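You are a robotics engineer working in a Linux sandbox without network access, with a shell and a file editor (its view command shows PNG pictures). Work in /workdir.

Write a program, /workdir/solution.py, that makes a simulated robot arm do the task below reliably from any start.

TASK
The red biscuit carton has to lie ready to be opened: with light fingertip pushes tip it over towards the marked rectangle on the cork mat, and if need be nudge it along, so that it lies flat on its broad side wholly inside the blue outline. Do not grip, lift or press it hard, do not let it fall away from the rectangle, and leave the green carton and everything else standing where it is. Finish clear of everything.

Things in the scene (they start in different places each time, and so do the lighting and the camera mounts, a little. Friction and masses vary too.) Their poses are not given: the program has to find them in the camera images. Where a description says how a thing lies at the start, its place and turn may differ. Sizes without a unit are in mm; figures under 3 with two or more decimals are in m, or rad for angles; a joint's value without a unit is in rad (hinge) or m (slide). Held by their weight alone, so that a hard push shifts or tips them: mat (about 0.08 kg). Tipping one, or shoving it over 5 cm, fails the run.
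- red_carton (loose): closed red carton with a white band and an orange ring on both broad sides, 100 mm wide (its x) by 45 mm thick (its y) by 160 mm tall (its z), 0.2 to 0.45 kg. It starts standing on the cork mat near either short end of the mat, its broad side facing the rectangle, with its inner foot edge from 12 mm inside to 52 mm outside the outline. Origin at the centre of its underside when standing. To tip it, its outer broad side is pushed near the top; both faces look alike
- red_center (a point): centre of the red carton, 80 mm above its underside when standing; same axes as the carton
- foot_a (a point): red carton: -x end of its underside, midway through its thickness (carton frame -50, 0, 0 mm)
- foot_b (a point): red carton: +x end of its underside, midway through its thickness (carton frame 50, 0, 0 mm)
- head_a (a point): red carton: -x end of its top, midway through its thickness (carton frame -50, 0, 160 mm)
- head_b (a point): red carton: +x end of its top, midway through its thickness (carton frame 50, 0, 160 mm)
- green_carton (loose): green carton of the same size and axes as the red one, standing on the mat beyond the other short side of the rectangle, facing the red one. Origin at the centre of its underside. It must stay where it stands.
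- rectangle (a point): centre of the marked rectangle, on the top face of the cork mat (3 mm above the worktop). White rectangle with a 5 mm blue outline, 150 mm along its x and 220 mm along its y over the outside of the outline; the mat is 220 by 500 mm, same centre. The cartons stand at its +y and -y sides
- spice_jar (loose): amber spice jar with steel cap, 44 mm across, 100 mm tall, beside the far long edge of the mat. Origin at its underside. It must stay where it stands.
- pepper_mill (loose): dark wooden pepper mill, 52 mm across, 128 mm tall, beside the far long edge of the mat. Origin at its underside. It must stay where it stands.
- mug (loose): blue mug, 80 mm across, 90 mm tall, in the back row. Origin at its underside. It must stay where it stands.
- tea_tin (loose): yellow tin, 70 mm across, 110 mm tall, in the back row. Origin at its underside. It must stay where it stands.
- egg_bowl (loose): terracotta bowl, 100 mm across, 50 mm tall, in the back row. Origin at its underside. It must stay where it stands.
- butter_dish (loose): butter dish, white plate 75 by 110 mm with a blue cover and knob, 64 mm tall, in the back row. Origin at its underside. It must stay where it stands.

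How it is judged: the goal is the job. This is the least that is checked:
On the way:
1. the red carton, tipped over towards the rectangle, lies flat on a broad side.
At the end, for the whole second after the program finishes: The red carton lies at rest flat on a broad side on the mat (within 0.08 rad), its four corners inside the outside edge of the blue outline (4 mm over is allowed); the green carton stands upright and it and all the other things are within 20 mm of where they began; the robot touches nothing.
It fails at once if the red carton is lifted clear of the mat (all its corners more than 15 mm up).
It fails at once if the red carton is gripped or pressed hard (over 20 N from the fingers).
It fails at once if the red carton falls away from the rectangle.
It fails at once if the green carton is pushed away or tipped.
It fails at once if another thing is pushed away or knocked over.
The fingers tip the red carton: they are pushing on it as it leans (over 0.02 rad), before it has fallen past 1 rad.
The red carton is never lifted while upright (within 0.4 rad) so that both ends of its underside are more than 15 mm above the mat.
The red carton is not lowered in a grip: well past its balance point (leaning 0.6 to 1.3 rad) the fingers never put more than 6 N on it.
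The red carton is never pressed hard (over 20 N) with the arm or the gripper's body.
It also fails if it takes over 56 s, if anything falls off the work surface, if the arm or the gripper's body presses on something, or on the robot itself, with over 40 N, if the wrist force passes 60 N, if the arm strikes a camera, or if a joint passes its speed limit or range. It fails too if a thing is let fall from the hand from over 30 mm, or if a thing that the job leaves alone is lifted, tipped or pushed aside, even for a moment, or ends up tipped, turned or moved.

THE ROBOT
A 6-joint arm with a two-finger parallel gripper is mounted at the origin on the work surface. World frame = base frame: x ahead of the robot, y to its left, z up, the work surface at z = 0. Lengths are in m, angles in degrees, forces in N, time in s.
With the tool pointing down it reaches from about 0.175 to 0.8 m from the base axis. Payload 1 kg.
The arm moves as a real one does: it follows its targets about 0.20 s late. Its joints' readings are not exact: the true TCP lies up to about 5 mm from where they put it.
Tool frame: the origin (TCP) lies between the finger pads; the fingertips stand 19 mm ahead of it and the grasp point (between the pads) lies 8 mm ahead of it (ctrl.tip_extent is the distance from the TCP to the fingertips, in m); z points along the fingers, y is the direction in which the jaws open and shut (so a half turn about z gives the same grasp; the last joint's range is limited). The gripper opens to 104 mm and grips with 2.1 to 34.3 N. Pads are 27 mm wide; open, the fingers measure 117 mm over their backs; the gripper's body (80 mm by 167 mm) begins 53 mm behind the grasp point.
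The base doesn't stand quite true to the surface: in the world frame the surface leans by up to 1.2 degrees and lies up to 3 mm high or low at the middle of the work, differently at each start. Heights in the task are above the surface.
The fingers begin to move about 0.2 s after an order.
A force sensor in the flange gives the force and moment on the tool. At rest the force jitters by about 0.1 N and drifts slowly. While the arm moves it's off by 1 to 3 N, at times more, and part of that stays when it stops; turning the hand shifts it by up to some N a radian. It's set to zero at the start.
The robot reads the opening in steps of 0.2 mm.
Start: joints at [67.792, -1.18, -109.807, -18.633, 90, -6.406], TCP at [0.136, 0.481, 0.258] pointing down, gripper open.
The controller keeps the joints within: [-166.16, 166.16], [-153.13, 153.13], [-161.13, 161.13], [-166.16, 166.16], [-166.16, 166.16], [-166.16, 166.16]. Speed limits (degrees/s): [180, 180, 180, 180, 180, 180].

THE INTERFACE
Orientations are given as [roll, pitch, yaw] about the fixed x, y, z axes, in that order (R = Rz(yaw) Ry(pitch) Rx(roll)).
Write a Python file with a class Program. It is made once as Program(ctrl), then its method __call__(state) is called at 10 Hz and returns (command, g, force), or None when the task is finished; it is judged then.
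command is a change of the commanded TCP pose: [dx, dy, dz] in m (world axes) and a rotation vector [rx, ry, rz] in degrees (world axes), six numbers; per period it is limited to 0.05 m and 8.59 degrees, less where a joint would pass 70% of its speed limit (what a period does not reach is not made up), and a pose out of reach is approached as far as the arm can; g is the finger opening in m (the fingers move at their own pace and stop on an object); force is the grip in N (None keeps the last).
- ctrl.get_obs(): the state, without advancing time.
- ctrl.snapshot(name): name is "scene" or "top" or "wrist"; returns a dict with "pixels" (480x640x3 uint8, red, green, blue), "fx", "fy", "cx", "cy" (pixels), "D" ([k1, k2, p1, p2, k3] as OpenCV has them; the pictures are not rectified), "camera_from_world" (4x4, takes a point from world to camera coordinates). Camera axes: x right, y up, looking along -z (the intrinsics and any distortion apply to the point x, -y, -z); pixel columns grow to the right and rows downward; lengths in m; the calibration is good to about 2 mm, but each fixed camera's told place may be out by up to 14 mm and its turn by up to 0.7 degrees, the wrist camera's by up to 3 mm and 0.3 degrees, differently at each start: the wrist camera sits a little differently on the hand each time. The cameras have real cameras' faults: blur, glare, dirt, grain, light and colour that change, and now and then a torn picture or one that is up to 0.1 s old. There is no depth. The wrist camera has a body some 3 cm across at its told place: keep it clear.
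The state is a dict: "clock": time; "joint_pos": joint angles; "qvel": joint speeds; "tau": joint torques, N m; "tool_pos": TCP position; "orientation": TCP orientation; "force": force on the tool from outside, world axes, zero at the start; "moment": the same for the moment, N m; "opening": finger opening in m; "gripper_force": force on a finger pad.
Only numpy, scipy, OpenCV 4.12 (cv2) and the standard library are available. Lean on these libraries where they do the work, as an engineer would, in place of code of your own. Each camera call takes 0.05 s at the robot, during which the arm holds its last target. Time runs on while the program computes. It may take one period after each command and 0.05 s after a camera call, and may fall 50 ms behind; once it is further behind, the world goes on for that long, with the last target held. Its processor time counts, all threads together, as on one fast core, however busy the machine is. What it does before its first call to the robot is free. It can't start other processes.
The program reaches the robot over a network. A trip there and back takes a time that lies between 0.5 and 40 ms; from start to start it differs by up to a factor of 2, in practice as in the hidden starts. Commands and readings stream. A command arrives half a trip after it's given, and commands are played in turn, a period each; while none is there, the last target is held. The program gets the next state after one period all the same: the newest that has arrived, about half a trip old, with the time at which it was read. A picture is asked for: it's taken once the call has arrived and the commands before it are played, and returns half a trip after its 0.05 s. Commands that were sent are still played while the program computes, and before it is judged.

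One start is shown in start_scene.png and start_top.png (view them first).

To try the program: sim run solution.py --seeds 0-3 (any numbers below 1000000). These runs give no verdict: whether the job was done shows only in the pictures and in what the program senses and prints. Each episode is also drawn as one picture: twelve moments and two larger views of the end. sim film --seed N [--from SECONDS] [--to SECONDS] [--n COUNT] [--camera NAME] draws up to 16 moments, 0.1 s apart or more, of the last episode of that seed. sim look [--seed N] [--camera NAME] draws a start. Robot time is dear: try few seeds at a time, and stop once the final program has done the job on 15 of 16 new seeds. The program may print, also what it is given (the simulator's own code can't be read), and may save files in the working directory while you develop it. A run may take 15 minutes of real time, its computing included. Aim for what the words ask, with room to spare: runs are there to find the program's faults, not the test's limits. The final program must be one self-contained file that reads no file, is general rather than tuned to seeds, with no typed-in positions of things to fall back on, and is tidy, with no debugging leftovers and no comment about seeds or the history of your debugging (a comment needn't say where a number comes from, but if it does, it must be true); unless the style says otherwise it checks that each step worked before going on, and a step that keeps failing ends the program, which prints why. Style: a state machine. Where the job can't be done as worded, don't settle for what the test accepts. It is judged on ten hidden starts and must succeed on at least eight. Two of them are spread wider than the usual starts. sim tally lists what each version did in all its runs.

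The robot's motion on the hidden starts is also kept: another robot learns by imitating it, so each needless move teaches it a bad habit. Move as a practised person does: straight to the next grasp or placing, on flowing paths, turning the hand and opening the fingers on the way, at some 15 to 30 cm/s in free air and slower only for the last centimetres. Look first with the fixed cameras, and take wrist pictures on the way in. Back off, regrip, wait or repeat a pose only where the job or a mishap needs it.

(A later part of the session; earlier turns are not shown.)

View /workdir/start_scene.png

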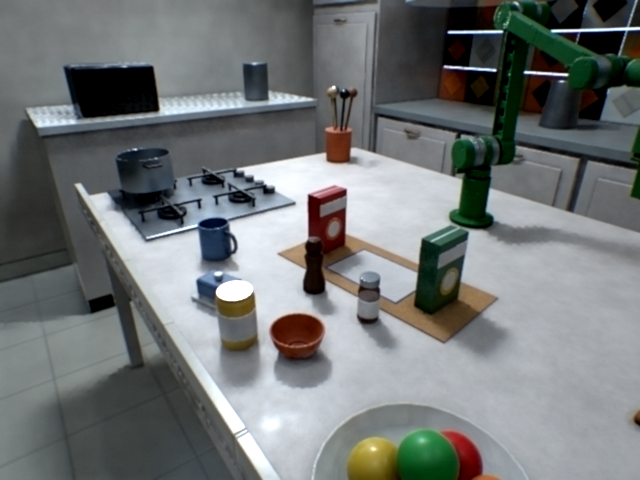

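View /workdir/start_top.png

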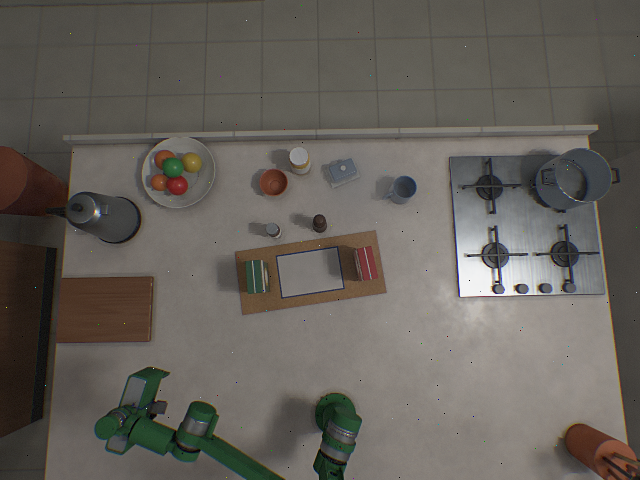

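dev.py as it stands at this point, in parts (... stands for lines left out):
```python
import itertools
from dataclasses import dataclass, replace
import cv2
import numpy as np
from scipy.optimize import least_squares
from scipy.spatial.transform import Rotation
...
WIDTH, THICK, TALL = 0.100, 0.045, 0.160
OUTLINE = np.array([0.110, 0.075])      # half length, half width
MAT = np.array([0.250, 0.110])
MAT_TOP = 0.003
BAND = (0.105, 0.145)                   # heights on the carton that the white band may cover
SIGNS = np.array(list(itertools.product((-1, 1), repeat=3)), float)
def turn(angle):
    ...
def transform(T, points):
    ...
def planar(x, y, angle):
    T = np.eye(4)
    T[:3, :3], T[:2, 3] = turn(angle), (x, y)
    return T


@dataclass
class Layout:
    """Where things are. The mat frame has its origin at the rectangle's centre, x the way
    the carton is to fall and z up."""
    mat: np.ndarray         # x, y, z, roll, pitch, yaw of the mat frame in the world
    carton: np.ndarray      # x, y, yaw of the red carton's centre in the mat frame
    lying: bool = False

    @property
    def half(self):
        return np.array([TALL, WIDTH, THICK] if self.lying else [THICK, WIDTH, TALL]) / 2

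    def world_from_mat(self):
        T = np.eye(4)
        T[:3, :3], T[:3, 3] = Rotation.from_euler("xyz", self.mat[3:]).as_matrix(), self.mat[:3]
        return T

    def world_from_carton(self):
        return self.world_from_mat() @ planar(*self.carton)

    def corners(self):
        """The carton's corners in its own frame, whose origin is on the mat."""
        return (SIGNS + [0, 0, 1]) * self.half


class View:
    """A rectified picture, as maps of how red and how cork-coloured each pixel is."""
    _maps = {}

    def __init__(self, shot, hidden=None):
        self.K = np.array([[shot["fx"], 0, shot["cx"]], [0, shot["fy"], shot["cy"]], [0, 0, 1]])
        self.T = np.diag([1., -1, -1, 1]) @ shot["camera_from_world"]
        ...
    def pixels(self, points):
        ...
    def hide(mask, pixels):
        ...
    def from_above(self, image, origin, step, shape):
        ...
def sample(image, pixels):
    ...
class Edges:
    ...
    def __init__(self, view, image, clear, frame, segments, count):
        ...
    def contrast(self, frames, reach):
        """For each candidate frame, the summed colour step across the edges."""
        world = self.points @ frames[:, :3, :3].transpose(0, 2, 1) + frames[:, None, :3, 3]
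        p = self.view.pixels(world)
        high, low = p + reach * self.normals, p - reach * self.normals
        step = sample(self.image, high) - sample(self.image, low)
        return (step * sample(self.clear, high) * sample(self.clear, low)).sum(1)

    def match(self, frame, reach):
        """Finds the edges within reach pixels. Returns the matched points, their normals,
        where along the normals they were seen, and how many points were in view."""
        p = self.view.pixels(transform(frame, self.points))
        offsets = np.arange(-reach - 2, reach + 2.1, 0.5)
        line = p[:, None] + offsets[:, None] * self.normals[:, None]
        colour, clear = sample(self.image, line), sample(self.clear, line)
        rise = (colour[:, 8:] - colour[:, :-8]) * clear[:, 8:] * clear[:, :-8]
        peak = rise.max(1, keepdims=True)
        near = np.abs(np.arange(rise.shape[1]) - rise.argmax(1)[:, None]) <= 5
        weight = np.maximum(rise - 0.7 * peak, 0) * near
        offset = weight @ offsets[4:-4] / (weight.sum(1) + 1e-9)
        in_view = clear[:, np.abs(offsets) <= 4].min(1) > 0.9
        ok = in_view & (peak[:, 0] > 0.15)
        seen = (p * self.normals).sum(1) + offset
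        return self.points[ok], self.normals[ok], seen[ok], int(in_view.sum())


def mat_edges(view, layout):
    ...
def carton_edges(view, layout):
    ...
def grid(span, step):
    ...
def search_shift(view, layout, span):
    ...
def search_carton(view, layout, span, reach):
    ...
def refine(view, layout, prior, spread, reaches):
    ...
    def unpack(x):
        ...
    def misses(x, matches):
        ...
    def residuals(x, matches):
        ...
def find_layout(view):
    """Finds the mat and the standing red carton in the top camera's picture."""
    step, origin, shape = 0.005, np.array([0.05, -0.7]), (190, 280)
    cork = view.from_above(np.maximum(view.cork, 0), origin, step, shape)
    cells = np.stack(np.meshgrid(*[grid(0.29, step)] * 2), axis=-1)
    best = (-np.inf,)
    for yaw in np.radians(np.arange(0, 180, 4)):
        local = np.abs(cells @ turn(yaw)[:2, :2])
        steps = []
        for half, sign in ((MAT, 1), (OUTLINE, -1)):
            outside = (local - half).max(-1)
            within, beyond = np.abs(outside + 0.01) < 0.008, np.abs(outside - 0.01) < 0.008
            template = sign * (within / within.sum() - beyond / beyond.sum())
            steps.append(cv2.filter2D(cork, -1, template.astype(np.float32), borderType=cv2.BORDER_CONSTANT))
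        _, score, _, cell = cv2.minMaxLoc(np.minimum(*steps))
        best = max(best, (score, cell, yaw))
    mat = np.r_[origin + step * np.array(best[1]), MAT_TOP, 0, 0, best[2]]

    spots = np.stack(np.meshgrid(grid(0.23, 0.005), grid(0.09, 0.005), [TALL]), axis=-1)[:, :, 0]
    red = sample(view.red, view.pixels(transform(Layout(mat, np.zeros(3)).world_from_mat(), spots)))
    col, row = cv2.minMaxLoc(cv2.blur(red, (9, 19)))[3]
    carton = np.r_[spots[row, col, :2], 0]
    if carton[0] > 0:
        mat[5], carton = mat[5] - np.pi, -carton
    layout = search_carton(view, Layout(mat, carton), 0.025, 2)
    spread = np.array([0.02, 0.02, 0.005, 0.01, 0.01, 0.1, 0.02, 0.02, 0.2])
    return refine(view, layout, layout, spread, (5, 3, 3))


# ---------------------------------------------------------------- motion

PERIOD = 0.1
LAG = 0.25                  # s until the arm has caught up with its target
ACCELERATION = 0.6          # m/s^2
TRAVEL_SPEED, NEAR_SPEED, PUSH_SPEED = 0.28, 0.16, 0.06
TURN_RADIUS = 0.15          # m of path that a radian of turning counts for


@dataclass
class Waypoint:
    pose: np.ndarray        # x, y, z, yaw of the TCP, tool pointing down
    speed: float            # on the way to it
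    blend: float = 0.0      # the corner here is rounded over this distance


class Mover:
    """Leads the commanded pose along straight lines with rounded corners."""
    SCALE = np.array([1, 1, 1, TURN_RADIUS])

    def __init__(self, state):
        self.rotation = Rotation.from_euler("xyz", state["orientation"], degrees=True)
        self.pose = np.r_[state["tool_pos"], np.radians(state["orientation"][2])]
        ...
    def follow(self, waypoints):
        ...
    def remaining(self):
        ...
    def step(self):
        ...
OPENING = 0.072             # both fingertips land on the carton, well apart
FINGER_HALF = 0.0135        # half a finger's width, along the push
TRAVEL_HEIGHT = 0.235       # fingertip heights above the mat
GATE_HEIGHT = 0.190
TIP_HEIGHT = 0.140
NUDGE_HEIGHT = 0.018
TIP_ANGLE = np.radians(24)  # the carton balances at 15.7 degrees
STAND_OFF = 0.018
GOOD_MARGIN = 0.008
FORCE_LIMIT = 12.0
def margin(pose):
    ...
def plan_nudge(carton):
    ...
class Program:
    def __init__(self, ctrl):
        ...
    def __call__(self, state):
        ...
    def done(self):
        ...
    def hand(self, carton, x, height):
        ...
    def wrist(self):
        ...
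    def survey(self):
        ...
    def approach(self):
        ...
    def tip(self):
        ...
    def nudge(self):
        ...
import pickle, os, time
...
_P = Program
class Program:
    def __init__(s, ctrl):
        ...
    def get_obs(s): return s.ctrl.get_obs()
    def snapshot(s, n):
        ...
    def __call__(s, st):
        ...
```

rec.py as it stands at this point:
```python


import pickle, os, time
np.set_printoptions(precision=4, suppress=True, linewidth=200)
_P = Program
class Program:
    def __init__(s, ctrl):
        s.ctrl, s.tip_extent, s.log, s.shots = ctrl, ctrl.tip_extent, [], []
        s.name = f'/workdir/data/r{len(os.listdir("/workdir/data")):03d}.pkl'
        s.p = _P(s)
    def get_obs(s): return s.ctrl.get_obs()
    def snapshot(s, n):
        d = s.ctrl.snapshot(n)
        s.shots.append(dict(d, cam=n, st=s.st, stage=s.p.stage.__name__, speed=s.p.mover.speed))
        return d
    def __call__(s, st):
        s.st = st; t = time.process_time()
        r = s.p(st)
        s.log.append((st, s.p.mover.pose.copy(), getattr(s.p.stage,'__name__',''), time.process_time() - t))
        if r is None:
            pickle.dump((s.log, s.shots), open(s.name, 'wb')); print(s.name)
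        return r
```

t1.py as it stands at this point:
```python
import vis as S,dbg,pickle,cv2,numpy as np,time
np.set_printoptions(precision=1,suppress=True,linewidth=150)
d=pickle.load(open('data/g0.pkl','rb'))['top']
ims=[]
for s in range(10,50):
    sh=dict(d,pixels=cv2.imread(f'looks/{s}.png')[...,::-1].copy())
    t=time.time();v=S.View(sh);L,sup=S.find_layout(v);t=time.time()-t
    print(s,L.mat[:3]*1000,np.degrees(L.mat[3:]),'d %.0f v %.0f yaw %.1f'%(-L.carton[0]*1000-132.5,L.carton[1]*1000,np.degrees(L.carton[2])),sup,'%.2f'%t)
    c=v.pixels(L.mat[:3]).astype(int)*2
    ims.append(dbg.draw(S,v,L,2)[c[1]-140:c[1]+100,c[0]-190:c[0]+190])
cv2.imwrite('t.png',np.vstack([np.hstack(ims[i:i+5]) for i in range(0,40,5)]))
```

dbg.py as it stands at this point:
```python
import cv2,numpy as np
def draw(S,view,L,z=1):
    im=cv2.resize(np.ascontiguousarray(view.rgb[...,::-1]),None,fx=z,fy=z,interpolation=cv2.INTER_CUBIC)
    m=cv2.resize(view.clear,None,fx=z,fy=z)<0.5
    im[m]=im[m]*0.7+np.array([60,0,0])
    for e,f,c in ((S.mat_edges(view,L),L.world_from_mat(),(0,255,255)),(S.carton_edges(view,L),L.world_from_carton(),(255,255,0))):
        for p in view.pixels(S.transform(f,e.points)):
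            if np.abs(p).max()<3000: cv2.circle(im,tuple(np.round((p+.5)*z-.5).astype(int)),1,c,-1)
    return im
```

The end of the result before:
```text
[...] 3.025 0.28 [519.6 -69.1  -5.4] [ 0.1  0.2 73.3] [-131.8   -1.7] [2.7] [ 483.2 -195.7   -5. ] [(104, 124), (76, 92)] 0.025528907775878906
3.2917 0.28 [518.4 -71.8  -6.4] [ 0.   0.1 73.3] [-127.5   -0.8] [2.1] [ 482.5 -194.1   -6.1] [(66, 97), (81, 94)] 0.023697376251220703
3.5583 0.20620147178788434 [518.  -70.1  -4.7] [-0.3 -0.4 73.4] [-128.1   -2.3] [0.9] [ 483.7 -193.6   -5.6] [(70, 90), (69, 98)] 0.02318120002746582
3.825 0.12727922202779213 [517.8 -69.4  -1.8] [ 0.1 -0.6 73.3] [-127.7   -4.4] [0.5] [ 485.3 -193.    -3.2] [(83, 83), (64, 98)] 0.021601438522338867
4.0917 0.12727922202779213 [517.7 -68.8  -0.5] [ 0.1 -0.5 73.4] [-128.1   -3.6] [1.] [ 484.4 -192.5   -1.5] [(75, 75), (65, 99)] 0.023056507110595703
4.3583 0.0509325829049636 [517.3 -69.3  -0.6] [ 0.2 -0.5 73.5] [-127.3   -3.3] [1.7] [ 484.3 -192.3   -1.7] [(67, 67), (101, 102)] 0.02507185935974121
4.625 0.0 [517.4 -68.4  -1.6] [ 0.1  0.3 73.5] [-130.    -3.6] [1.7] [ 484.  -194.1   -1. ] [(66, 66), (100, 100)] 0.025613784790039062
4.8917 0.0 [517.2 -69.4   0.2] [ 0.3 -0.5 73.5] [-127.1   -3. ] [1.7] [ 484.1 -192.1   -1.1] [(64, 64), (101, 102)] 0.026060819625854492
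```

```bash
cd /workdir; cat > solution.py <<'E'
"""Tips the red carton on to the marked rectangle and nudges it inside the outline.

The top camera gives a first layout of mat and carton; wrist pictures taken on the way
correct it. Both pushes are made with the two fingertips side by side, so that the carton
stays square to the hand and can be steered while it slides.

    survey -> approach -> tip -> inspect -> nudge -> inspect -> done
    a mishap leads to recover, which looks again from above and goes on from there
"""
import itertools
from dataclasses import dataclass, replace

import cv2
import numpy as np
from scipy.optimize import least_squares
from scipy.spatial.transform import Rotation

cv2.setNumThreads(1)

# Lengths are in m and angles in rad.
WIDTH, THICK, TALL = 0.100, 0.045, 0.160
BAND = (0.105, 0.145)                   # heights on the carton that the white band may cover
OUTLINE = np.array([0.110, 0.075])      # half length, half width
MAT = np.array([0.250, 0.110])
MAT_TOP = 0.003

OPENING = 0.072                         # both fingertips land on the carton, well apart
FINGER_HALF = 0.0135                    # half a finger's width, along the push


# ---------------------------------------------------------------- geometry

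def planar(x, y, angle):
    c, s = np.cos(angle), np.sin(angle)
    return np.array([[c, -s, 0, x], [s, c, 0, y], [0, 0, 1, 0], [0, 0, 0, 1]])


def spatial(position, roll_pitch_yaw):
    T = np.eye(4)
    T[:3, :3], T[:3, 3] = Rotation.from_euler("xyz", roll_pitch_yaw).as_matrix(), position
    return T


def transform(T, points):
    return points @ T[:3, :3].T + T[:3, 3]


def combinations(*axes):
    return np.array(list(itertools.product(*axes)), float)


def grid(span, step):
    return np.linspace(-span, span, 2 * round(span / step) + 1)


@dataclass
class Layout:
    """Where things are. The mat frame has its origin at the rectangle's centre, x the way
    the carton is to fall and z up."""
    mat: np.ndarray         # x, y, z, roll, pitch, yaw of the mat frame in the world
    carton: np.ndarray      # x, y, yaw of the red carton's centre in the mat frame
    lying: bool = False

    def world_from_mat(self):
        return spatial(self.mat[:3], self.mat[3:])

    def world_from_carton(self):
        return self.world_from_mat() @ planar(*self.carton)

    def corners(self):
        """The carton's corners in its own frame, whose origin is on the mat."""
        length, height = (TALL, THICK) if self.lying else (THICK, TALL)
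        return combinations((-0.5, 0.5), (-0.5, 0.5), (0, 1)) * [length, WIDTH, height]

    def flipped(self):
        """The layout after the carton has fallen over its inner foot edge, or before."""
        shift = (THICK + TALL) / 2 * (-1 if self.lying else 1)
        heading = np.array([np.cos(self.carton[2]), np.sin(self.carton[2]), 0])
        return Layout(self.mat, self.carton + shift * heading, not self.lying)

    def agrees(self, other):
        apart = self.world_from_carton()[:2, 3] - other.world_from_carton()[:2, 3]
        turned = self.carton[2] - other.carton[2]
        return self.lying == other.lying and np.linalg.norm(apart) < 0.006 and abs(turned) < 0.05


# ---------------------------------------------------------------- vision

# Convex hulls, in the tool frame, of what hides the scene from the wrist camera.
HAND_SOLIDS = [combinations((-0.04, 0.04), (-0.09, 0.09), (-0.045, -0.06))] + [
    np.vstack([combinations((-0.014, 0.014), (0.5 * OPENING - 0.002, 0.5 * OPENING + 0.008), [0.019]),
               combinations((-0.018, 0.018), (0.5 * OPENING - 0.002, 0.5 * OPENING + 0.018), [-0.045])])
    * [1, side, 1] for side in (-1, 1)]


class View:
    """A rectified picture, as maps of how red and how cork-coloured each pixel is."""

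    def __init__(self, shot, camera_from_tool=None):
        self.K = np.array([[shot["fx"], 0, shot["cx"]], [0, shot["fy"], shot["cy"]], [0, 0, 1]])
        flip = np.diag([1., -1, -1, 1])
        self.T = flip @ shot["camera_from_world"]
        rgb = cv2.undistort(cv2.medianBlur(shot["pixels"], 3), self.K, np.asarray(shot["D"], float))
        rgb = cv2.GaussianBlur(rgb.astype(np.float32), (0, 0), 0.8)

        some = rgb[::8, ::8].reshape(-1, 3)
        grey = some[(some.min(1) > 0.65 * some.max(1)) & (some.max(1) < 250)]
        white = np.median(grey, axis=0) if len(grey) > 50 else np.full(3, 128.)
        r, g, b = (channel / np.float32(level) for channel, level in zip(cv2.split(rgb), white))
        total = r + g + b + 0.15
        self.red = np.clip((r - g - np.maximum(g - b, 0)) / total / 0.3, 0, 1)
        self.cork = np.clip((r - b) / total / 0.2, -1, 1)

        self.clear = np.zeros_like(total)
        self.clear[6:-6, 6:-6] = 1
        if camera_from_tool is not None:
            world_from_tool = np.linalg.inv(shot["camera_from_world"]) @ camera_from_tool
            for solid in HAND_SOLIDS:
                self.hide(self.clear, transform(world_from_tool, solid))

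    def pixels(self, points):
        p = transform(self.T, points) @ self.K.T
        return p[..., :2] / np.maximum(p[..., 2:], 1e-3)

    def hide(self, mask, points):
        hull = cv2.convexHull(np.clip(self.pixels(points), -5000, 5000).astype(np.int32))
        cv2.fillConvexPoly(mask, hull, 0)
        cv2.polylines(mask, [hull], True, 0, 7)


def sample(image, pixels):
    return cv2.remap(image, np.ascontiguousarray(pixels, np.float32), None, cv2.INTER_LINEAR)


class Edges:
    """Points on a model's edges, each with the direction in which its colour map rises.
    A segment is (start, end, a point inside, +1 if the inside is the more coloured or -1)."""

    def __init__(self, view, image, clear, frame, segments, count):
        self.view, self.image, self.clear, self.frame = view, image, clear, frame
        seen = view.pixels(transform(frame, np.array([segment[:3] for segment in segments])))
        lengths = np.linalg.norm(seen[:, 1] - seen[:, 0], axis=1) + 1e-9
        points, normals = [], []
        for (a, b, _, sign), (pa, pb, inside), length in zip(segments, seen, lengths):
            n = int(np.ceil(count * length / lengths.sum()))
            normal = np.array([pa[1] - pb[1], pb[0] - pa[0]]) / length
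            points.append(a + np.outer((np.arange(n) + 0.5) / n, b - a))
            normals.append(np.tile(normal * sign * np.sign(normal @ (inside - pa)), (n, 1)))
        self.points, self.normals = np.vstack(points), np.vstack(normals)

    def contrast(self, frames, reach):
        """For each candidate frame, the summed colour step across the edges."""
        p = self.view.pixels(self.points @ frames[:, :3, :3].transpose(0, 2, 1) + frames[:, None, :3, 3])
        high, low = p + reach * self.normals, p - reach * self.normals
        step = sample(self.image, high) - sample(self.image, low)
        return (step * sample(self.clear, high) * sample(self.clear, low)).sum(1)

    def match(self, reach):
        """Finds the edges within reach pixels. Returns the matched points, their normals,
        where along the normals they were seen, and how many points were in view."""
        p = self.view.pixels(transform(self.frame, self.points))
        offsets = grid(reach + 2, 0.5)
        line = p[:, None] + offsets[:, None] * self.normals[:, None]
        colour, clear = sample(self.image, line), sample(self.clear, line)
        rise = (colour[:, 8:] - colour[:, :-8]) * clear[:, 8:] * clear[:, :-8]
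        peak = rise.max(1, keepdims=True)
        near_peak = np.abs(np.arange(rise.shape[1]) - rise.argmax(1)[:, None]) <= 5
        weight = np.maximum(rise - 0.7 * peak, 0) * near_peak
        seen = (p * self.normals).sum(1) + weight @ offsets[4:-4] / (weight.sum(1) + 1e-9)
        in_view = clear[:, np.abs(offsets) <= 4].min(1) > 0.9
        found = in_view & (peak[:, 0] > 0.1)
        return self.points[found], self.normals[found], seen[found], in_view.sum()


def mat_edges(view, layout):
    """The rim of the mat and the outside of the blue outline."""
    clear = view.clear.copy()
    view.hide(clear, transform(layout.world_from_carton(), layout.corners()))
    ring = np.array([[1, 1], [-1, 1], [-1, -1], [1, -1], [1, 1]])
    segments = [(np.append(a * half, 0), np.append(b * half, 0), np.zeros(3), sign)
                for half, sign in ((MAT, 1), (OUTLINE, -1)) for a, b in zip(ring, ring[1:])]
    return Edges(view, view.cork, clear, layout.world_from_mat(), segments, 200)


def carton_edges(view, layout):
    """The red part of the carton's silhouette."""
    frame, corners = layout.world_from_carton(), layout.corners()
    hull = cv2.convexHull(view.pixels(transform(frame, corners)).astype(np.float32), returnPoints=False)[:, 0]
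    segments = [(corners[i], corners[j], corners.mean(0), 1) for i, j in zip(hull, np.roll(hull, 1))]
    edges = Edges(view, view.red, view.clear, frame, segments, 100)
    height = edges.points[:, 0] + TALL / 2 if layout.lying else edges.points[:, 2]
    red = (height < BAND[0]) | (height > BAND[1])
    edges.points, edges.normals = edges.points[red], edges.normals[red]
    return edges


def search_mat(view, layout, span):
    """Shifts the layout over the worktop to where the mat best matches the picture."""
    shifts = combinations(grid(span, 0.004), grid(span, 0.004))
    frames = np.tile(layout.world_from_mat(), (len(shifts), 1, 1))
    frames[:, :2, 3] += shifts
    best = mat_edges(view, layout).contrast(frames, 4).argmax()
    return replace(layout, mat=layout.mat + np.r_[shifts[best], 0, 0, 0, 0])


def search_carton(view, layout, span, reach):
    """Moves the carton over the mat to where it best matches the picture."""
    poses = layout.carton + combinations(grid(span, 0.005), grid(span, 0.005), grid(0.21, 0.07))
    frames = np.tile(np.eye(4), (len(poses), 1, 1))
    frames[:, :3, :3] = Rotation.from_rotvec(poses[:, 2:] * [0, 0, 1]).as_matrix()
    frames[:, :2, 3] = poses[:, :2]
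    best = carton_edges(view, layout).contrast(layout.world_from_mat() @ frames, reach).argmax()
    return replace(layout, carton=poses[best])


def refine(view, layout, reaches):
    """Fits mat and carton to the picture's edges; None if the picture does not bear them out."""
    x = np.r_[layout.mat, layout.carton]
    prior = np.r_[x[:2], MAT_TOP, 0, 0, x[5:]]
    spread = np.array([0.02, 0.02, 0.004, 0.01, 0.01, 0.05, 0.02, 0.02, 0.2])

    def misses(x, matches):
        mat = spatial(x[:3], x[3:6])
        return [(view.pixels(transform(frame, points)) * normals).sum(1) - seen
                for frame, (points, normals, seen, _) in zip((mat, mat @ planar(*x[6:])), matches)]

    def residuals(x, matches):
        miss = np.concatenate(misses(x, matches))
        return np.r_[0.5 * np.sign(miss) * np.sqrt(np.log1p(miss ** 2)), (x - prior) / spread]

    for reach in reaches:
        matches = mat_edges(view, layout).match(reach), carton_edges(view, layout).match(reach)
        x = least_squares(residuals, x, x_scale=spread, args=(matches,), max_nfev=6, ftol=1e-2).x
        layout = replace(layout, mat=x[:6], carton=x[6:])
    for miss, (_, _, _, in_view) in zip(misses(x, matches), matches):
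        if (np.abs(miss) < 2.5).sum() < max(25, 0.5 * in_view):
            return None
    return layout


def find_mat(view):
    """Searches the worktop ahead of the robot for a cork mat with a pale rectangle on it."""
    step = 0.006
    cells = np.stack(np.meshgrid(np.arange(0, 1.0, step), grid(0.66, step), [MAT_TOP]), axis=-1)[:, :, 0]
    cork = sample(np.maximum(view.cork, 0), view.pixels(cells))
    window = np.stack(np.meshgrid(grid(0.3, step), grid(0.3, step)), axis=-1)
    candidates = []
    for yaw in np.radians(np.arange(0, 180, 4)):
        local = np.abs(window @ planar(0, 0, yaw)[:2, :2])
        contrasts = []
        for half, sign in ((MAT, 1), (OUTLINE, -1)):
            outside = np.maximum(local[..., 0] - half[0], local[..., 1] - half[1])
            within, beyond = np.abs(outside + 0.01) < 0.008, np.abs(outside - 0.01) < 0.008
            template = (sign * (within / within.sum() - beyond / beyond.sum())).astype(np.float32)
            contrasts.append(cv2.filter2D(cork, -1, template, borderType=cv2.BORDER_CONSTANT))
        _, score, _, (col, row) = cv2.minMaxLoc(np.minimum(*contrasts))
        candidates.append((score, *cells[row, col], 0, 0, yaw))
    return np.array(max(candidates)[1:])


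def find_layout(view):
    """The mat and the standing red carton in a picture from above, or None."""
    mat = find_mat(view)
    spots = np.stack(np.meshgrid(grid(0.23, 0.005), grid(0.09, 0.005), [TALL]), axis=-1)[:, :, 0]
    red = sample(view.red, view.pixels(transform(spatial(mat[:3], mat[3:]), spots)))
    col, row = cv2.minMaxLoc(cv2.blur(red, (9, 19)))[3]
    carton = np.r_[spots[row, col, :2], 0]
    if carton[0] > 0:
        mat[5], carton = mat[5] - np.pi, -carton
    return refine(view, search_carton(view, Layout(mat, carton), 0.025, 2), (5, 3, 3))


def update_layout(view, expected, mat_span, carton_span):
    """The layout in a wrist picture, searched for about the expected one, or None."""
    layout = search_carton(view, search_mat(view, expected, mat_span), carton_span, 6)
    return refine(view, layout, (10, 5, 4))


# ---------------------------------------------------------------- motion

PERIOD = 0.1                # s
ACCELERATION = 0.6          # m/s^2
TRAVEL_SPEED, NEAR_SPEED, PUSH_SPEED = 0.28, 0.18, 0.06


@dataclass
class Waypoint:
    pose: np.ndarray        # x, y, z, yaw of the TCP, the tool pointing down
    speed: float            # on the way to it
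    blend: float = 0.0      # the corner here is rounded over this distance


class Mover:
    """Leads the commanded pose along straight lines with rounded corners."""
    SCALE = np.array([1, 1, 1, 0.15])       # the length of path that a unit of each axis counts for

    def __init__(self, state):
        self.rotation = Rotation.from_euler("xyz", state["orientation"], degrees=True)
        self.pose = np.r_[state["tool_pos"], np.radians(state["orientation"][2])]
        self.speed = 0.0
        self.follow([Waypoint(self.pose, NEAR_SPEED)])

    def follow(self, waypoints):
        corners = [waypoint.pose * self.SCALE for waypoint in waypoints]
        points, limits = [self.pose * self.SCALE], [self.speed]
        for waypoint, corner, after in zip(waypoints, corners, corners[1:] + corners[-1:]):
            before = points[-1]
            leg_in, leg_out = np.linalg.norm([before - corner, after - corner], axis=1) + 1e-9
            blend = min(waypoint.blend, leg_in, 0.6 * leg_out)
            enter = corner + (before - corner) * blend / leg_in
            leave = corner + (after - corner) * blend / leg_out
            line = np.linspace(before, enter, int(leg_in / 0.002) + 3)[1:]
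            t = np.linspace(0, 1, 12)[1:, None]
            arc = (1 - t) ** 2 * enter + 2 * t * (1 - t) * corner + t ** 2 * leave
            points += [*line, *arc]
            limits += [waypoint.speed] * len(line)
            limits += [min(waypoint.speed, np.sqrt(ACCELERATION * waypoint.blend))] * len(arc)

        speeds = np.r_[limits[:-1], 0]
        steps = np.linalg.norm(np.diff(points, axis=0), axis=1)
        for i, step in enumerate(steps):
            speeds[i + 1] = min(speeds[i + 1], np.sqrt(speeds[i] ** 2 + 2 * ACCELERATION * step))
        for i, step in reversed(list(enumerate(steps))):
            speeds[i] = min(speeds[i], np.sqrt(speeds[i + 1] ** 2 + 2 * ACCELERATION * step))
        self.times = np.r_[0, np.cumsum(2 * steps / (speeds[1:] + speeds[:-1] + 1e-6))]
        self.points, self.speeds, self.time = np.array(points) / self.SCALE, speeds, 0.0

    @property
    def remaining(self):
        """Seconds until the path's end is commanded; negative after that."""
        return self.times[-1] - self.time

    def step(self):
        """The command for the next period."""
        self.time += PERIOD
        pose = np.array([np.interp(self.time, self.times, axis) for axis in self.points.T])
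        rotation = Rotation.from_euler("xyz", [np.pi, 0, pose[3]])
        command = np.r_[pose[:3] - self.pose[:3], (rotation * self.rotation.inv()).as_rotvec(degrees=True)]
        self.pose, self.rotation = pose, rotation
        self.speed = np.interp(self.time, self.times, self.speeds)
        return command


# ---------------------------------------------------------------- steering the lying carton

MAX_SLANT = 0.36            # sideways per forward travel that the fingertips' friction can give
MAX_LEVER = 0.034           # how far off centre the push may act with both fingers still touching
FRICTION_RADIUS = 0.09      # the carton resists turning as if it rested this far from its centre
END_MARGIN = 0.010          # the carton's head is never pushed closer to the outline's far end


def margins(pose):
    """How far the lying carton's corners are inside the outline, lengthwise and sideways."""
    x, y, yaw = pose
    c, s = np.abs(np.cos(yaw)), np.abs(np.sin(yaw))
    return np.array([OUTLINE[0] - np.abs(x) - (TALL * c + WIDTH * s) / 2,
                     OUTLINE[1] - np.abs(y) - (TALL * s + WIDTH * c) / 2])


def plan_nudge(carton):
    """The best-centred pose to which one steady push on the carton's foot can bring it."""
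    ahead, slant, curl = (axis.ravel() for axis in np.meshgrid(
        np.arange(0, 0.15, 0.002), grid(MAX_SLANT, 0.02), grid(4, 0.2)))
    aside, swing = ahead * slant, ahead * curl
    heading = carton[2] + swing / 2
    goals = carton[:, None] + [ahead * np.cos(heading) - aside * np.sin(heading),
                               ahead * np.sin(heading) + aside * np.cos(heading), swing]
    room = margins(goals)
    lever = np.abs(TALL / 2 * slant + FRICTION_RADIUS ** 2 * curl)
    allowed = (lever < MAX_LEVER) & ((goals[0] < 0) | (room[0] > END_MARGIN) | (ahead == 0))
    score = room.min(0) - 0.1 * np.abs(goals[0]) - 0.05 * lever - 0.005 * np.abs(slant)
    return goals[:, np.where(allowed, score, -np.inf).argmax()]


# ---------------------------------------------------------------- the job

# Heights of the fingertips above the mat.
TRAVEL_HEIGHT = 0.235
GATE_HEIGHT = 0.190         # the hand goes no lower until the wrist camera has placed the carton
TIP_HEIGHT = 0.140
LOOK_HEIGHT = 0.120
NUDGE_HEIGHT = 0.022

TIP_ANGLE = np.radians(24)  # the carton balances at 15.7 degrees and falls by itself from there
STAND_OFF = 0.018           # gap behind the carton in which the fingers come down
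SIGHT_RANGE = 0.11          # wrist pictures begin this far from the end of the approach
GOOD_MARGIN = 0.010         # a carton this far inside the outline needs no nudge
LEAST_MARGIN = 0.002        # it counts as inside from here
FORCE_LIMIT = 12.0          # N
MAX_LOOKS, MAX_NUDGES, MAX_MISHAPS = 8, 3, 2


class Program:
    """Each stage is a method that runs once a period and returns the next stage, or None to stay."""

    def __init__(self, ctrl):
        self.ctrl = ctrl
        self.stage = self.survey
        self.state = self.mover = self.camera_from_tool = None
        self.layout = self.last_sighting = None
        self.rest_force = np.zeros(3)
        self.looks = self.nudges = self.mishaps = 0

    def __call__(self, state):
        self.state = state
        self.mover = self.mover or Mover(state)
        following = self.stage()
        if following is not None:
            self.stage, self.looks, self.last_sighting = following, 0, None
            self.rest_force = np.array(state["force"])
        if self.stage == self.done:
            return None
        return self.mover.step(), OPENING, None

    # ---- stages

    def survey(self):
        """Finds mat and carton with the top camera."""
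        if self.camera_from_tool is None:
            tool = spatial(self.state["tool_pos"], np.radians(self.state["orientation"]))
            self.camera_from_tool = self.ctrl.snapshot("wrist")["camera_from_world"] @ tool
        self.looks += 1
        self.layout = find_layout(View(self.ctrl.snapshot("top")))
        if self.layout is None:
            return self.finish("Failed: no mat and red carton in view.") if self.looks >= MAX_LOOKS else None
        self.layout.mat[2:5] = MAT_TOP, 0, 0
        self.mover.follow(self.way_to_gate())
        return self.approach

    def approach(self):
        """Travels to behind the carton's top, placing it with the wrist camera on the way."""
        if np.linalg.norm(self.state["tool_pos"][:2] - self.mover.points[-1, :2]) > SIGHT_RANGE:
            return None
        if self.sight([self.layout], mat_span=0.04, carton_span=0.02):
            return self.start_tip()
        if self.looks >= MAX_LOOKS:
            return self.start_recover("the standing carton is not where it was expected")
        return None

    def tip(self):
        """Pushes the top past the balance point and draws back towards the foot as the carton falls."""
        if self.blocked():
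            return self.start_recover("the hand met too much force while tipping")
        if self.mover.remaining > PERIOD:
            return None
        self.layout = self.layout.flipped()
        return self.inspect

    def inspect(self):
        """Checks that the carton lies flat and at rest, and sees where."""
        if self.sight([self.layout], mat_span=0.012, carton_span=0.03):
            return self.judge()
        if self.looks >= MAX_LOOKS:
            return self.start_recover("the carton is not lying where it was expected")
        return None

    def nudge(self):
        """Steers the carton to the middle of the rectangle and lifts the hand away."""
        if self.blocked():
            return self.start_recover("the hand met too much force while nudging")
        return self.inspect if self.mover.remaining <= 0 else None

    def recover(self):
        """From above, looks for the carton either way up."""
        if self.mover.remaining > 0:
            return None
        if self.mishaps > MAX_MISHAPS:
            return self.finish("Failed: the same steps keep going wrong.")
        if self.sight([self.layout, self.layout.flipped()], mat_span=0.04, carton_span=0.06):
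            return self.judge() if self.layout.lying else self.start_tip()
        return self.finish("Failed: the carton cannot be found again.") if self.looks >= MAX_LOOKS else None

    def done(self):
        return None

    # ---- transitions

    def start_tip(self):
        carton = self.layout.carton
        end = THICK / 2 + (TIP_HEIGHT * np.sin(TIP_ANGLE) - THICK) / np.cos(TIP_ANGLE)
        self.mover.follow(self.way_to_gate() + [
            Waypoint(self.hand(carton, -THICK / 2 - STAND_OFF, TIP_HEIGHT), NEAR_SPEED, 0.012),
            Waypoint(self.hand(carton, end, TIP_HEIGHT), PUSH_SPEED),
            Waypoint(self.hand(carton, THICK / 2 - STAND_OFF, LOOK_HEIGHT), NEAR_SPEED)])
        return self.tip

    def judge(self):
        """Ends the job if the lying carton is well inside the outline, or starts a nudge that helps."""
        carton = self.layout.carton
        margin = margins(carton).min()
        print(f"The carton lies at ({carton[0] * 1000:.0f}, {carton[1] * 1000:.0f}) mm from the centre, "
              f"turned {np.degrees(carton[2]):.1f} degrees; margin {margin * 1000:.0f} mm.")
        if margin < GOOD_MARGIN and self.nudges < MAX_NUDGES:
            goal = plan_nudge(carton)
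            if margins(goal).min() > margin + 0.003:
                return self.start_nudge(goal)
        if margin >= LEAST_MARGIN:
            return self.finish("Done: the carton lies inside the outline.")
        return self.finish("Failed: nudging does not bring the carton inside the outline.")

    def start_nudge(self, goal):
        carton, foot = self.layout.carton, -TALL / 2
        self.mover.follow([
            Waypoint(self.hand(carton, foot - STAND_OFF, THICK + 0.03), NEAR_SPEED, 0.04),
            Waypoint(self.hand(carton, foot - STAND_OFF, NUDGE_HEIGHT), NEAR_SPEED, 0.012),
            Waypoint(self.hand(carton, foot, NUDGE_HEIGHT), PUSH_SPEED, 0.006),
            Waypoint(self.hand(goal, foot, NUDGE_HEIGHT), PUSH_SPEED),
            Waypoint(self.hand(goal, foot - 0.012, NUDGE_HEIGHT + 0.025), NEAR_SPEED, 0.05),
            Waypoint(self.hand(goal, foot - 0.012, TIP_HEIGHT), TRAVEL_SPEED)])
        self.layout = replace(self.layout, carton=goal)
        self.nudges += 1
        return self.nudge

    def start_recover(self, why):
        print(f"Looking again: {why}.")
        self.mishaps += 1
        heading = self.layout.mat[5]
        back = np.r_[self.state["tool_pos"], self.mover.pose[3]]
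        back[:3] += [-0.015 * np.cos(heading), -0.015 * np.sin(heading), 0.015]
        above = np.r_[back[:2], MAT_TOP + TRAVEL_HEIGHT + self.ctrl.tip_extent, back[3]]
        self.mover.follow([Waypoint(back, NEAR_SPEED, 0.02), Waypoint(above, TRAVEL_SPEED)])
        return self.recover

    def finish(self, message):
        print(message)
        return self.done

    # ---- helpers

    def hand(self, carton, x, height):
        """The TCP pose, square to a carton, that puts the fingers' leading edges at x in its frame."""
        frame = self.layout.world_from_mat() @ planar(*carton)
        position = transform(frame, np.array([x - FINGER_HALF, 0, 0])) + [0, 0, height + self.ctrl.tip_extent]
        yaw = np.arctan2(frame[1, 0], frame[0, 0])
        return np.r_[position, yaw + np.pi * np.round((self.mover.pose[3] - yaw) / np.pi)]

    def way_to_gate(self):
        """Waypoints that lead over the cartons to just above and behind the standing one."""
        behind = -THICK / 2 - STAND_OFF - 0.005
        gate = Waypoint(self.hand(self.layout.carton, behind, GATE_HEIGHT), NEAR_SPEED, 0.03)
        if np.linalg.norm(gate.pose[:2] - self.mover.pose[:2]) < 0.045:
            return [gate]
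        return [Waypoint(self.hand(self.layout.carton, behind, TRAVEL_HEIGHT), TRAVEL_SPEED, 0.045), gate]

    def sight(self, expected, mat_span, carton_span):
        """Takes a wrist picture. True, with the layout updated, once two pictures agree."""
        self.looks += 1
        view = View(self.ctrl.snapshot("wrist"), self.camera_from_tool)
        sighting = next(filter(None, (update_layout(view, e, mat_span, carton_span) for e in expected)), None)
        if sighting is None:
            return False
        previous, self.last_sighting = self.last_sighting, sighting
        if previous is None or not sighting.agrees(previous):
            return False
        self.layout = sighting
        return True

    def blocked(self):
        return np.linalg.norm(self.state["force"] - self.rest_force) > FORCE_LIMIT
E
python3 - <<'E'
s=open('/workdir/rec.py').read()
s=s.replace('''f'/workdir/data/r{len(os.listdir("/workdir/data")):03d}.pkl\'''','''f'/workdir/data/r{os.urandom(3).hex()}.pkl\'''')
s=s.replace("print(s.name)","print(s.name, [(x['stage'][:3], round(x['st']['clock'],1)) for x in s.shots], 'cpu', max(l[3] for l in s.log[1:]))")
s+='''
_ul=update_layout
def update_layout(*a):
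    r=_ul(*a)
    print('  fit', None if r is None else (r.mat[:3]*1000, r.carton*[1000,1000,57.3], r.world_from_carton()[:2,3]*1000))
    return r
'''
s=s.replace("precision=4","precision=1")
open('/workdir/rec.py','w').write(s)
s=open('/workdir/dbg.py').read()
s=s.replace("def draw(S,view,L,z=1):","def draw(S,view,L,shot,z=1):").replace("view.rgb[...,::-1]","cv2.undistort(shot['pixels'],view.K,np.asarray(shot['D'],float))[...,::-1]").replace("    for e,f,c in","    if L is None: return im\n    for e,f,c in")
open('/workdir/dbg.py','w').write(s)
E
sed -i 's/import vis as S/import solution as S/; s/L,sup=S.find_layout(v)/L=S.find_layout(v);sup=""/; s/dbg.draw(S,v,L,2)/dbg.draw(S,v,L,sh,2)/' t1.py; python3 t1.py | cut -c1-100
python3 - <<'E'
import solution as S,numpy as np
r=np.random.default_rng(0)
for V,Y in((.014,4.5),(.02,6.5)):
    m=[]
    for i in range(600):
        L=S.Layout(np.zeros(6),np.array([-.1325-r.uniform(-.012,.052),r.uniform(-V,V),np.radians(r.uniform(-Y,Y))])).flipped()
        m.append(S.margins(S.plan_nudge(L.carton)).min()*1e3)
    print(np.percentile(m,[0,1,5,25,50]).round(1))
E
cat solution.py rec.py > dev.py; sim run dev.py --seeds 41,39,35,22
```

```text
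10 [564.3 -66.4  -5.7] [-0.2 -0.3 75.5] d -9 v 4 yaw 2.1  0.20
11 [468.1  72.1  -4.9] [  -0.1   -0.2 -106.8] d 44 v -8 yaw -2.1  0.20
12 [542.   89.3  -4.3] [-0.2  0.2 77.7] d 3 v -7 yaw -2.5  0.19
13 [589.6  53.5  -5.7] [-0.1  0.7 81.5] d -3 v -4 yaw -4.4  0.19
14 [587.6 101.   -3.4] [  0.2   0.1 -79.6] d 22 v -1 yaw 0.8  0.19
15 [615.7 -79.1  -6.7] [  -0.1    0.7 -107.4] d 1 v -1 yaw 1.3  0.19
16 [538.1  -6.5  -6.5] [-0.2  0.3 85.1] d -4 v 6 yaw 2.4  0.19
17 [488.5 -41.6  -4.1] [  0.3   0.7 -96.3] d 14 v -9 yaw 1.8  0.19
18 [494.9  61.8  -7. ] [   0.1   -0.1 -106.7] d 20 v 6 yaw 0.4  0.20
19 [489.8  79.9  -6. ] [  -0.     0.2 -105.9] d 28 v -6 yaw 0.4  0.19
20 [572.9 -90.5  -6.2] [  0.1   0.2 -90.1] d -11 v -6 yaw 2.9  0.19
21 [481.6 103.5  -0.7] [  -0.1    0.3 -103.9] d 45 v 2 yaw -3.5  0.19
22 [542.5 -12.6   0.6] [  0.1   0.3 -84.9] d 52 v 0 yaw 3.4  0.19
23 [590.7  77.9  -5.8] [-0.   0.5 74.7] d 25 v 1 yaw -3.2  0.19
24 [557.4 -37.3  -5. ] [-0.2 -0.6 88.1] d 1 v -4 yaw -1.7  0.19
25 [ 522.9 -108.1   -5.1] [-0.1 -0.1 86.3] d 28 v 11 yaw 1.2  0.19
26 [503.7 -32.7  -8.4] [  0.3   0.8 -84.5] d 20 v 4 yaw -1.7  0.18
27 [639.7 -20.6  -5.3] [-0.   0.4 81.8] d -6 v 7 yaw -3.4  0.18
28 [544.4  43.7  -7.2] [-0.3  0.7 72.6] d 2 v 0 yaw 1.7  0.19
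29 [474.2 -39.7  -1.4] [-0.   0.2 82.4] d 35 v 13 yaw -0.6  0.19
30 [502.9  24.5  -2. ] [  0.1  -0.1 -85.9] d 43 v 7 yaw -4.0  0.18
31 [442.3 -77.6  -5.6] [-0.2 -0.3 87.3] d 31 v -11 yaw -1.7  0.19
32 [589.1 -85.7  -1.7] [  0.2   0.7 -95.5] d 50 v 2 yaw 4.1  0.19
33 [549.9  33.    1.4] [-0.4  0.5 79.4] d 25 v 7 yaw -2.3  0.19
34 [431.7  63.2  -7.7] [ -0.    0.2 -86.7] d 32 v -3 yaw 2.2  0.19
35 [567.7 -94.6  -0.7] [  0.4  -0.3 -74.5] d -10 v -6 yaw 2.8  0.19
36 [504.8 106.3  -1.6] [-0.2  0.7 85.1] d 53 v 8 yaw 1.2  0.18
37 [ 437.3 -117.4   -1.7] [ 0.1 -0.4 97.3] d 45 v 5 yaw -1.5  0.18
38 [522.7  35.7  -6.1] [  0.1   0.5 -87.3] d -7 v 7 yaw 0.0  0.18
39 [517.2 -93.8  -6.2] [  0.2   1.  -97.2] d 38 v 5 yaw 0.5  0.19
40 [463.4 -36.7  -6.4] [   0.2    0.6 -105.2] d 44 v 4 yaw -1.4  0.19
41 [565.8  24.    1.2] [ -0.4   0.7 -79.5] d 24 v 24 yaw 1.7  0.19
42 [575.6 -43.   -3.1] [-0.1 -0.9 94.5] d 25 v 9 yaw 2.2  0.18
43 [523.   14.5   0.3] [ -0.4  -0.2 100.1] d 25 v 3 yaw -1.8  0.18
44 [ 571.8 -113.3   -5.9] [ -0.2  -0.3 107.1] d 12 v -2 yaw -0.3  0.19
45 [553.1 -87.5  -0.3] [  0.3   0.3 -80. ] d 38 v 1 yaw 0.7  0.19
46 [462.7 -78.1  -5.8] [-0.1 -0.7 94.2] d 4 v 5 yaw 1.8  0.19
47 [512.6 -79.    0.7] [-0.3 -0.2 77.1] d 40 v 2 yaw 3.1  0.19
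48 [ 616.3 -123.8   -0.6] [ -0.1  -0.  -85.6] d 42 v 0 yaw 1.0  0.18
49 [487.4 -61.6  -4.7] [ 0.1  0.1 94.5] d 41 v 1 yaw 4.3  0.18
[14.5 15.9 21.8 24.4 24.6]
[-3.2  7.3 15.1 23.7 24.5]
seed 41: ran (9.67 s, 0.2 s of it while the program computed)
  peaks (forces smoothed over 0.04 s; joint_speed as a share of its limit): {'wrist_N': 2.53, 'joint_speed': 0.3}
  printed:
      fit None
      fit None
      fit (array([539.3,  30.1,  -2.3]), array([-144.3,    7. ,    1.1]), array([517.5, 172.8]))
      fit (array([539. ,  30.6,  -1.7]), array([-143.1,    7.1,    1.1]), array([517.8, 172.3]))
      fit (array([538.9,  31.6,   0.7]), array([-39.1,  13.1,   1. ]), array([544.2,  72.5]))
      fit (array([538.9,  31.5,   0.7]), array([-39.2,  12.8,   0.6]), array([543.8,  72.5]))
    The carton lies at (-39, 13) mm from the centre, turned 0.6 degrees; margin -10 mm.
      fit (array([539.3,  31.5,   0.9]), array([1.9, 1.3, 0.2]), array([540.9,  29.9]))
      fit (array([539.3,  31.6,   1.1]), array([1.9, 1.3, 0.1]), array([540.9,  29.9]))
    The carton lies at (2, 1) mm from the centre, turned 0.1 degrees; margin 24 mm.
    Done: the carton lies inside the outline.
    /workdir/data/ra0c9ab.pkl [('sur', 0.0), ('sur', 0.0), ('app', 2.0), ('app', 2.2), ('app', 2.4), ('app', 2.5), ('ins', 5.0), ('ins', 5.2), ('ins', 8.1), ('ins', 8.3)] cpu 0.04855835999999991
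seed 39: ran (10.1 s, 0.19 s of it while the program computed)
  peaks (forces smoothed over 0.04 s; joint_speed as a share of its limit): {'wrist_N': 1.68, 'joint_speed': 0.23}
  printed:
      fit (array([502.8, -95.7,  -3.7]), array([-169.5,   -2.3,   -2. ]), array([520. ,  72.9]))
      fit (array([501.3, -94.6,  -3.2]), array([-168.8,   -0. ,   -1.7]), array([520.7,  73. ]))
      fit (array([502.6, -92.3,  -0.8]), array([-65.4,  -1.9,  -1. ]), array([508. , -27.1]))
      fit (array([502.5, -92.2,  -0.2]), array([-65.2,  -1.8,  -1.1]), array([508.1, -27.3]))
    The carton lies at (-65, -2) mm from the centre, turned -1.1 degrees; margin -36 mm.
      fit (array([502.3, -92.2,  -1.8]), array([-4.2, -0. , -0.2]), array([502.7, -88. ]))
      fit (array([502.2, -92.2,  -1.8]), array([-4.1,  0. , -0.2]), array([502.7, -88.1]))
    The carton lies at (-4, 0) mm from the centre, turned -0.2 degrees; margin 25 mm.
    Done: the carton lies inside the outline.
    /workdir/data/r9329bb.pkl [('sur', 0.0), ('sur', 0.0), ('app', 2.3), ('app', 2.5), ('ins', 5.0), ('ins', 5.2), ('ins', 8.6), ('ins', 8.7)] cpu 0.043641239999999915
seed 35: ran (9.6 s, 0.2 s of it while the program computed)
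  peaks (forces smoothed over 0.04 s; joint_speed as a share of its limit): {'wrist_N': 1.56, 'joint_speed': 0.3}
  printed:
      fit None
      fit (array([562. , -80.5,  -3.8]), array([-120.5,   -6.6,    3. ]), array([523.1,  33.7]))
      fit (array([562.3, -81.9,  -3.2]), array([-121.2,   -6.7,    3.1]), array([523.1,  33. ]))
      fit (array([562.1, -79.3,  -2. ]), array([-16.9,  -3. ,   2.7]), array([554.7, -63.8]))
      fit (array([562.1, -79.4,  -2.1]), array([-17.8,  -3.1,   2.9]), array([554.4, -63.1]))
    The carton lies at (-18, -3) mm from the centre, turned 2.9 degrees; margin 10 mm.
      fit (array([562.2, -79.6,  -3. ]), array([-1.8, -0.6,  0.5]), array([561.1, -78. ]))
      fit (array([562.2, -79.5,  -2.8]), array([-2. , -0.6,  0.6]), array([561. , -77.8]))
    The carton lies at (-2, -1) mm from the centre, turned 0.6 degrees; margin 24 mm.
    Done: the carton lies inside the outline.
    /workdir/data/r6d38db.pkl [('sur', 0.0), ('sur', 0.0), ('app', 2.4), ('app', 2.6), ('app', 2.8), ('ins', 5.3), ('ins', 5.5), ('ins', 8.1), ('ins', 8.2)] cpu 0.03836982
seed 22: ran (10.0 s, 0.2 s of it while the program computed)
  peaks (forces smoothed over 0.04 s; joint_speed as a share of its limit): {'wrist_N': 1.6, 'joint_speed': 0.26}
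  printed:
      fit (array([533.5,  11.5,  -0.9]), array([-182.2,   -3. ,    2.3]), array([511.8, 192.5]))
      fit (array([527.7,  10.7,   0.9]), array([-183.1,    2.1,    3. ]), array([511.6, 193.1]))
      fit (array([530.5,  10.6,  -2.8]), array([-78.5,   4.7,   2.6]), array([527.7,  89.2]))
      fit (array([530.8,  11.2,  -2.8]), array([-78.5,   4.5,   2.5]), array([527.6,  89.7]))
    The carton lies at (-78, 4) mm from the centre, turned 2.5 degrees; margin -51 mm.
      fit (array([530.7,  11.7,  -3.3]), array([-2.5,  1. ,  0.2]), array([531.4,  14.3]))
      fit (array([530.6,  11.7,  -3.2]), array([-2.5,  1.1,  0.2]), array([531.5,  14.4]))
    The carton lies at (-3, 1) mm from the centre, turned 0.2 degrees; margin 24 mm.
    Done: the carton lies inside the outline.
    /workdir/data/rb1851b.pkl [('sur', 0.0), ('sur', 0.0), ('app', 2.0), ('app', 2.2), ('ins', 4.8), ('ins', 4.9), ('ins', 8.5), ('ins', 8.6)] cpu 0.044831410000000016
seed 22 drawn, picture: /workdir/pics/film_8_22.png
seed 35 drawn, picture: /workdir/pics/film_8_35.png
seed 39 drawn, picture: /workdir/pics/film_8_39.png
seed 41 drawn, picture: /workdir/pics/film_8_41.png
4 run
```

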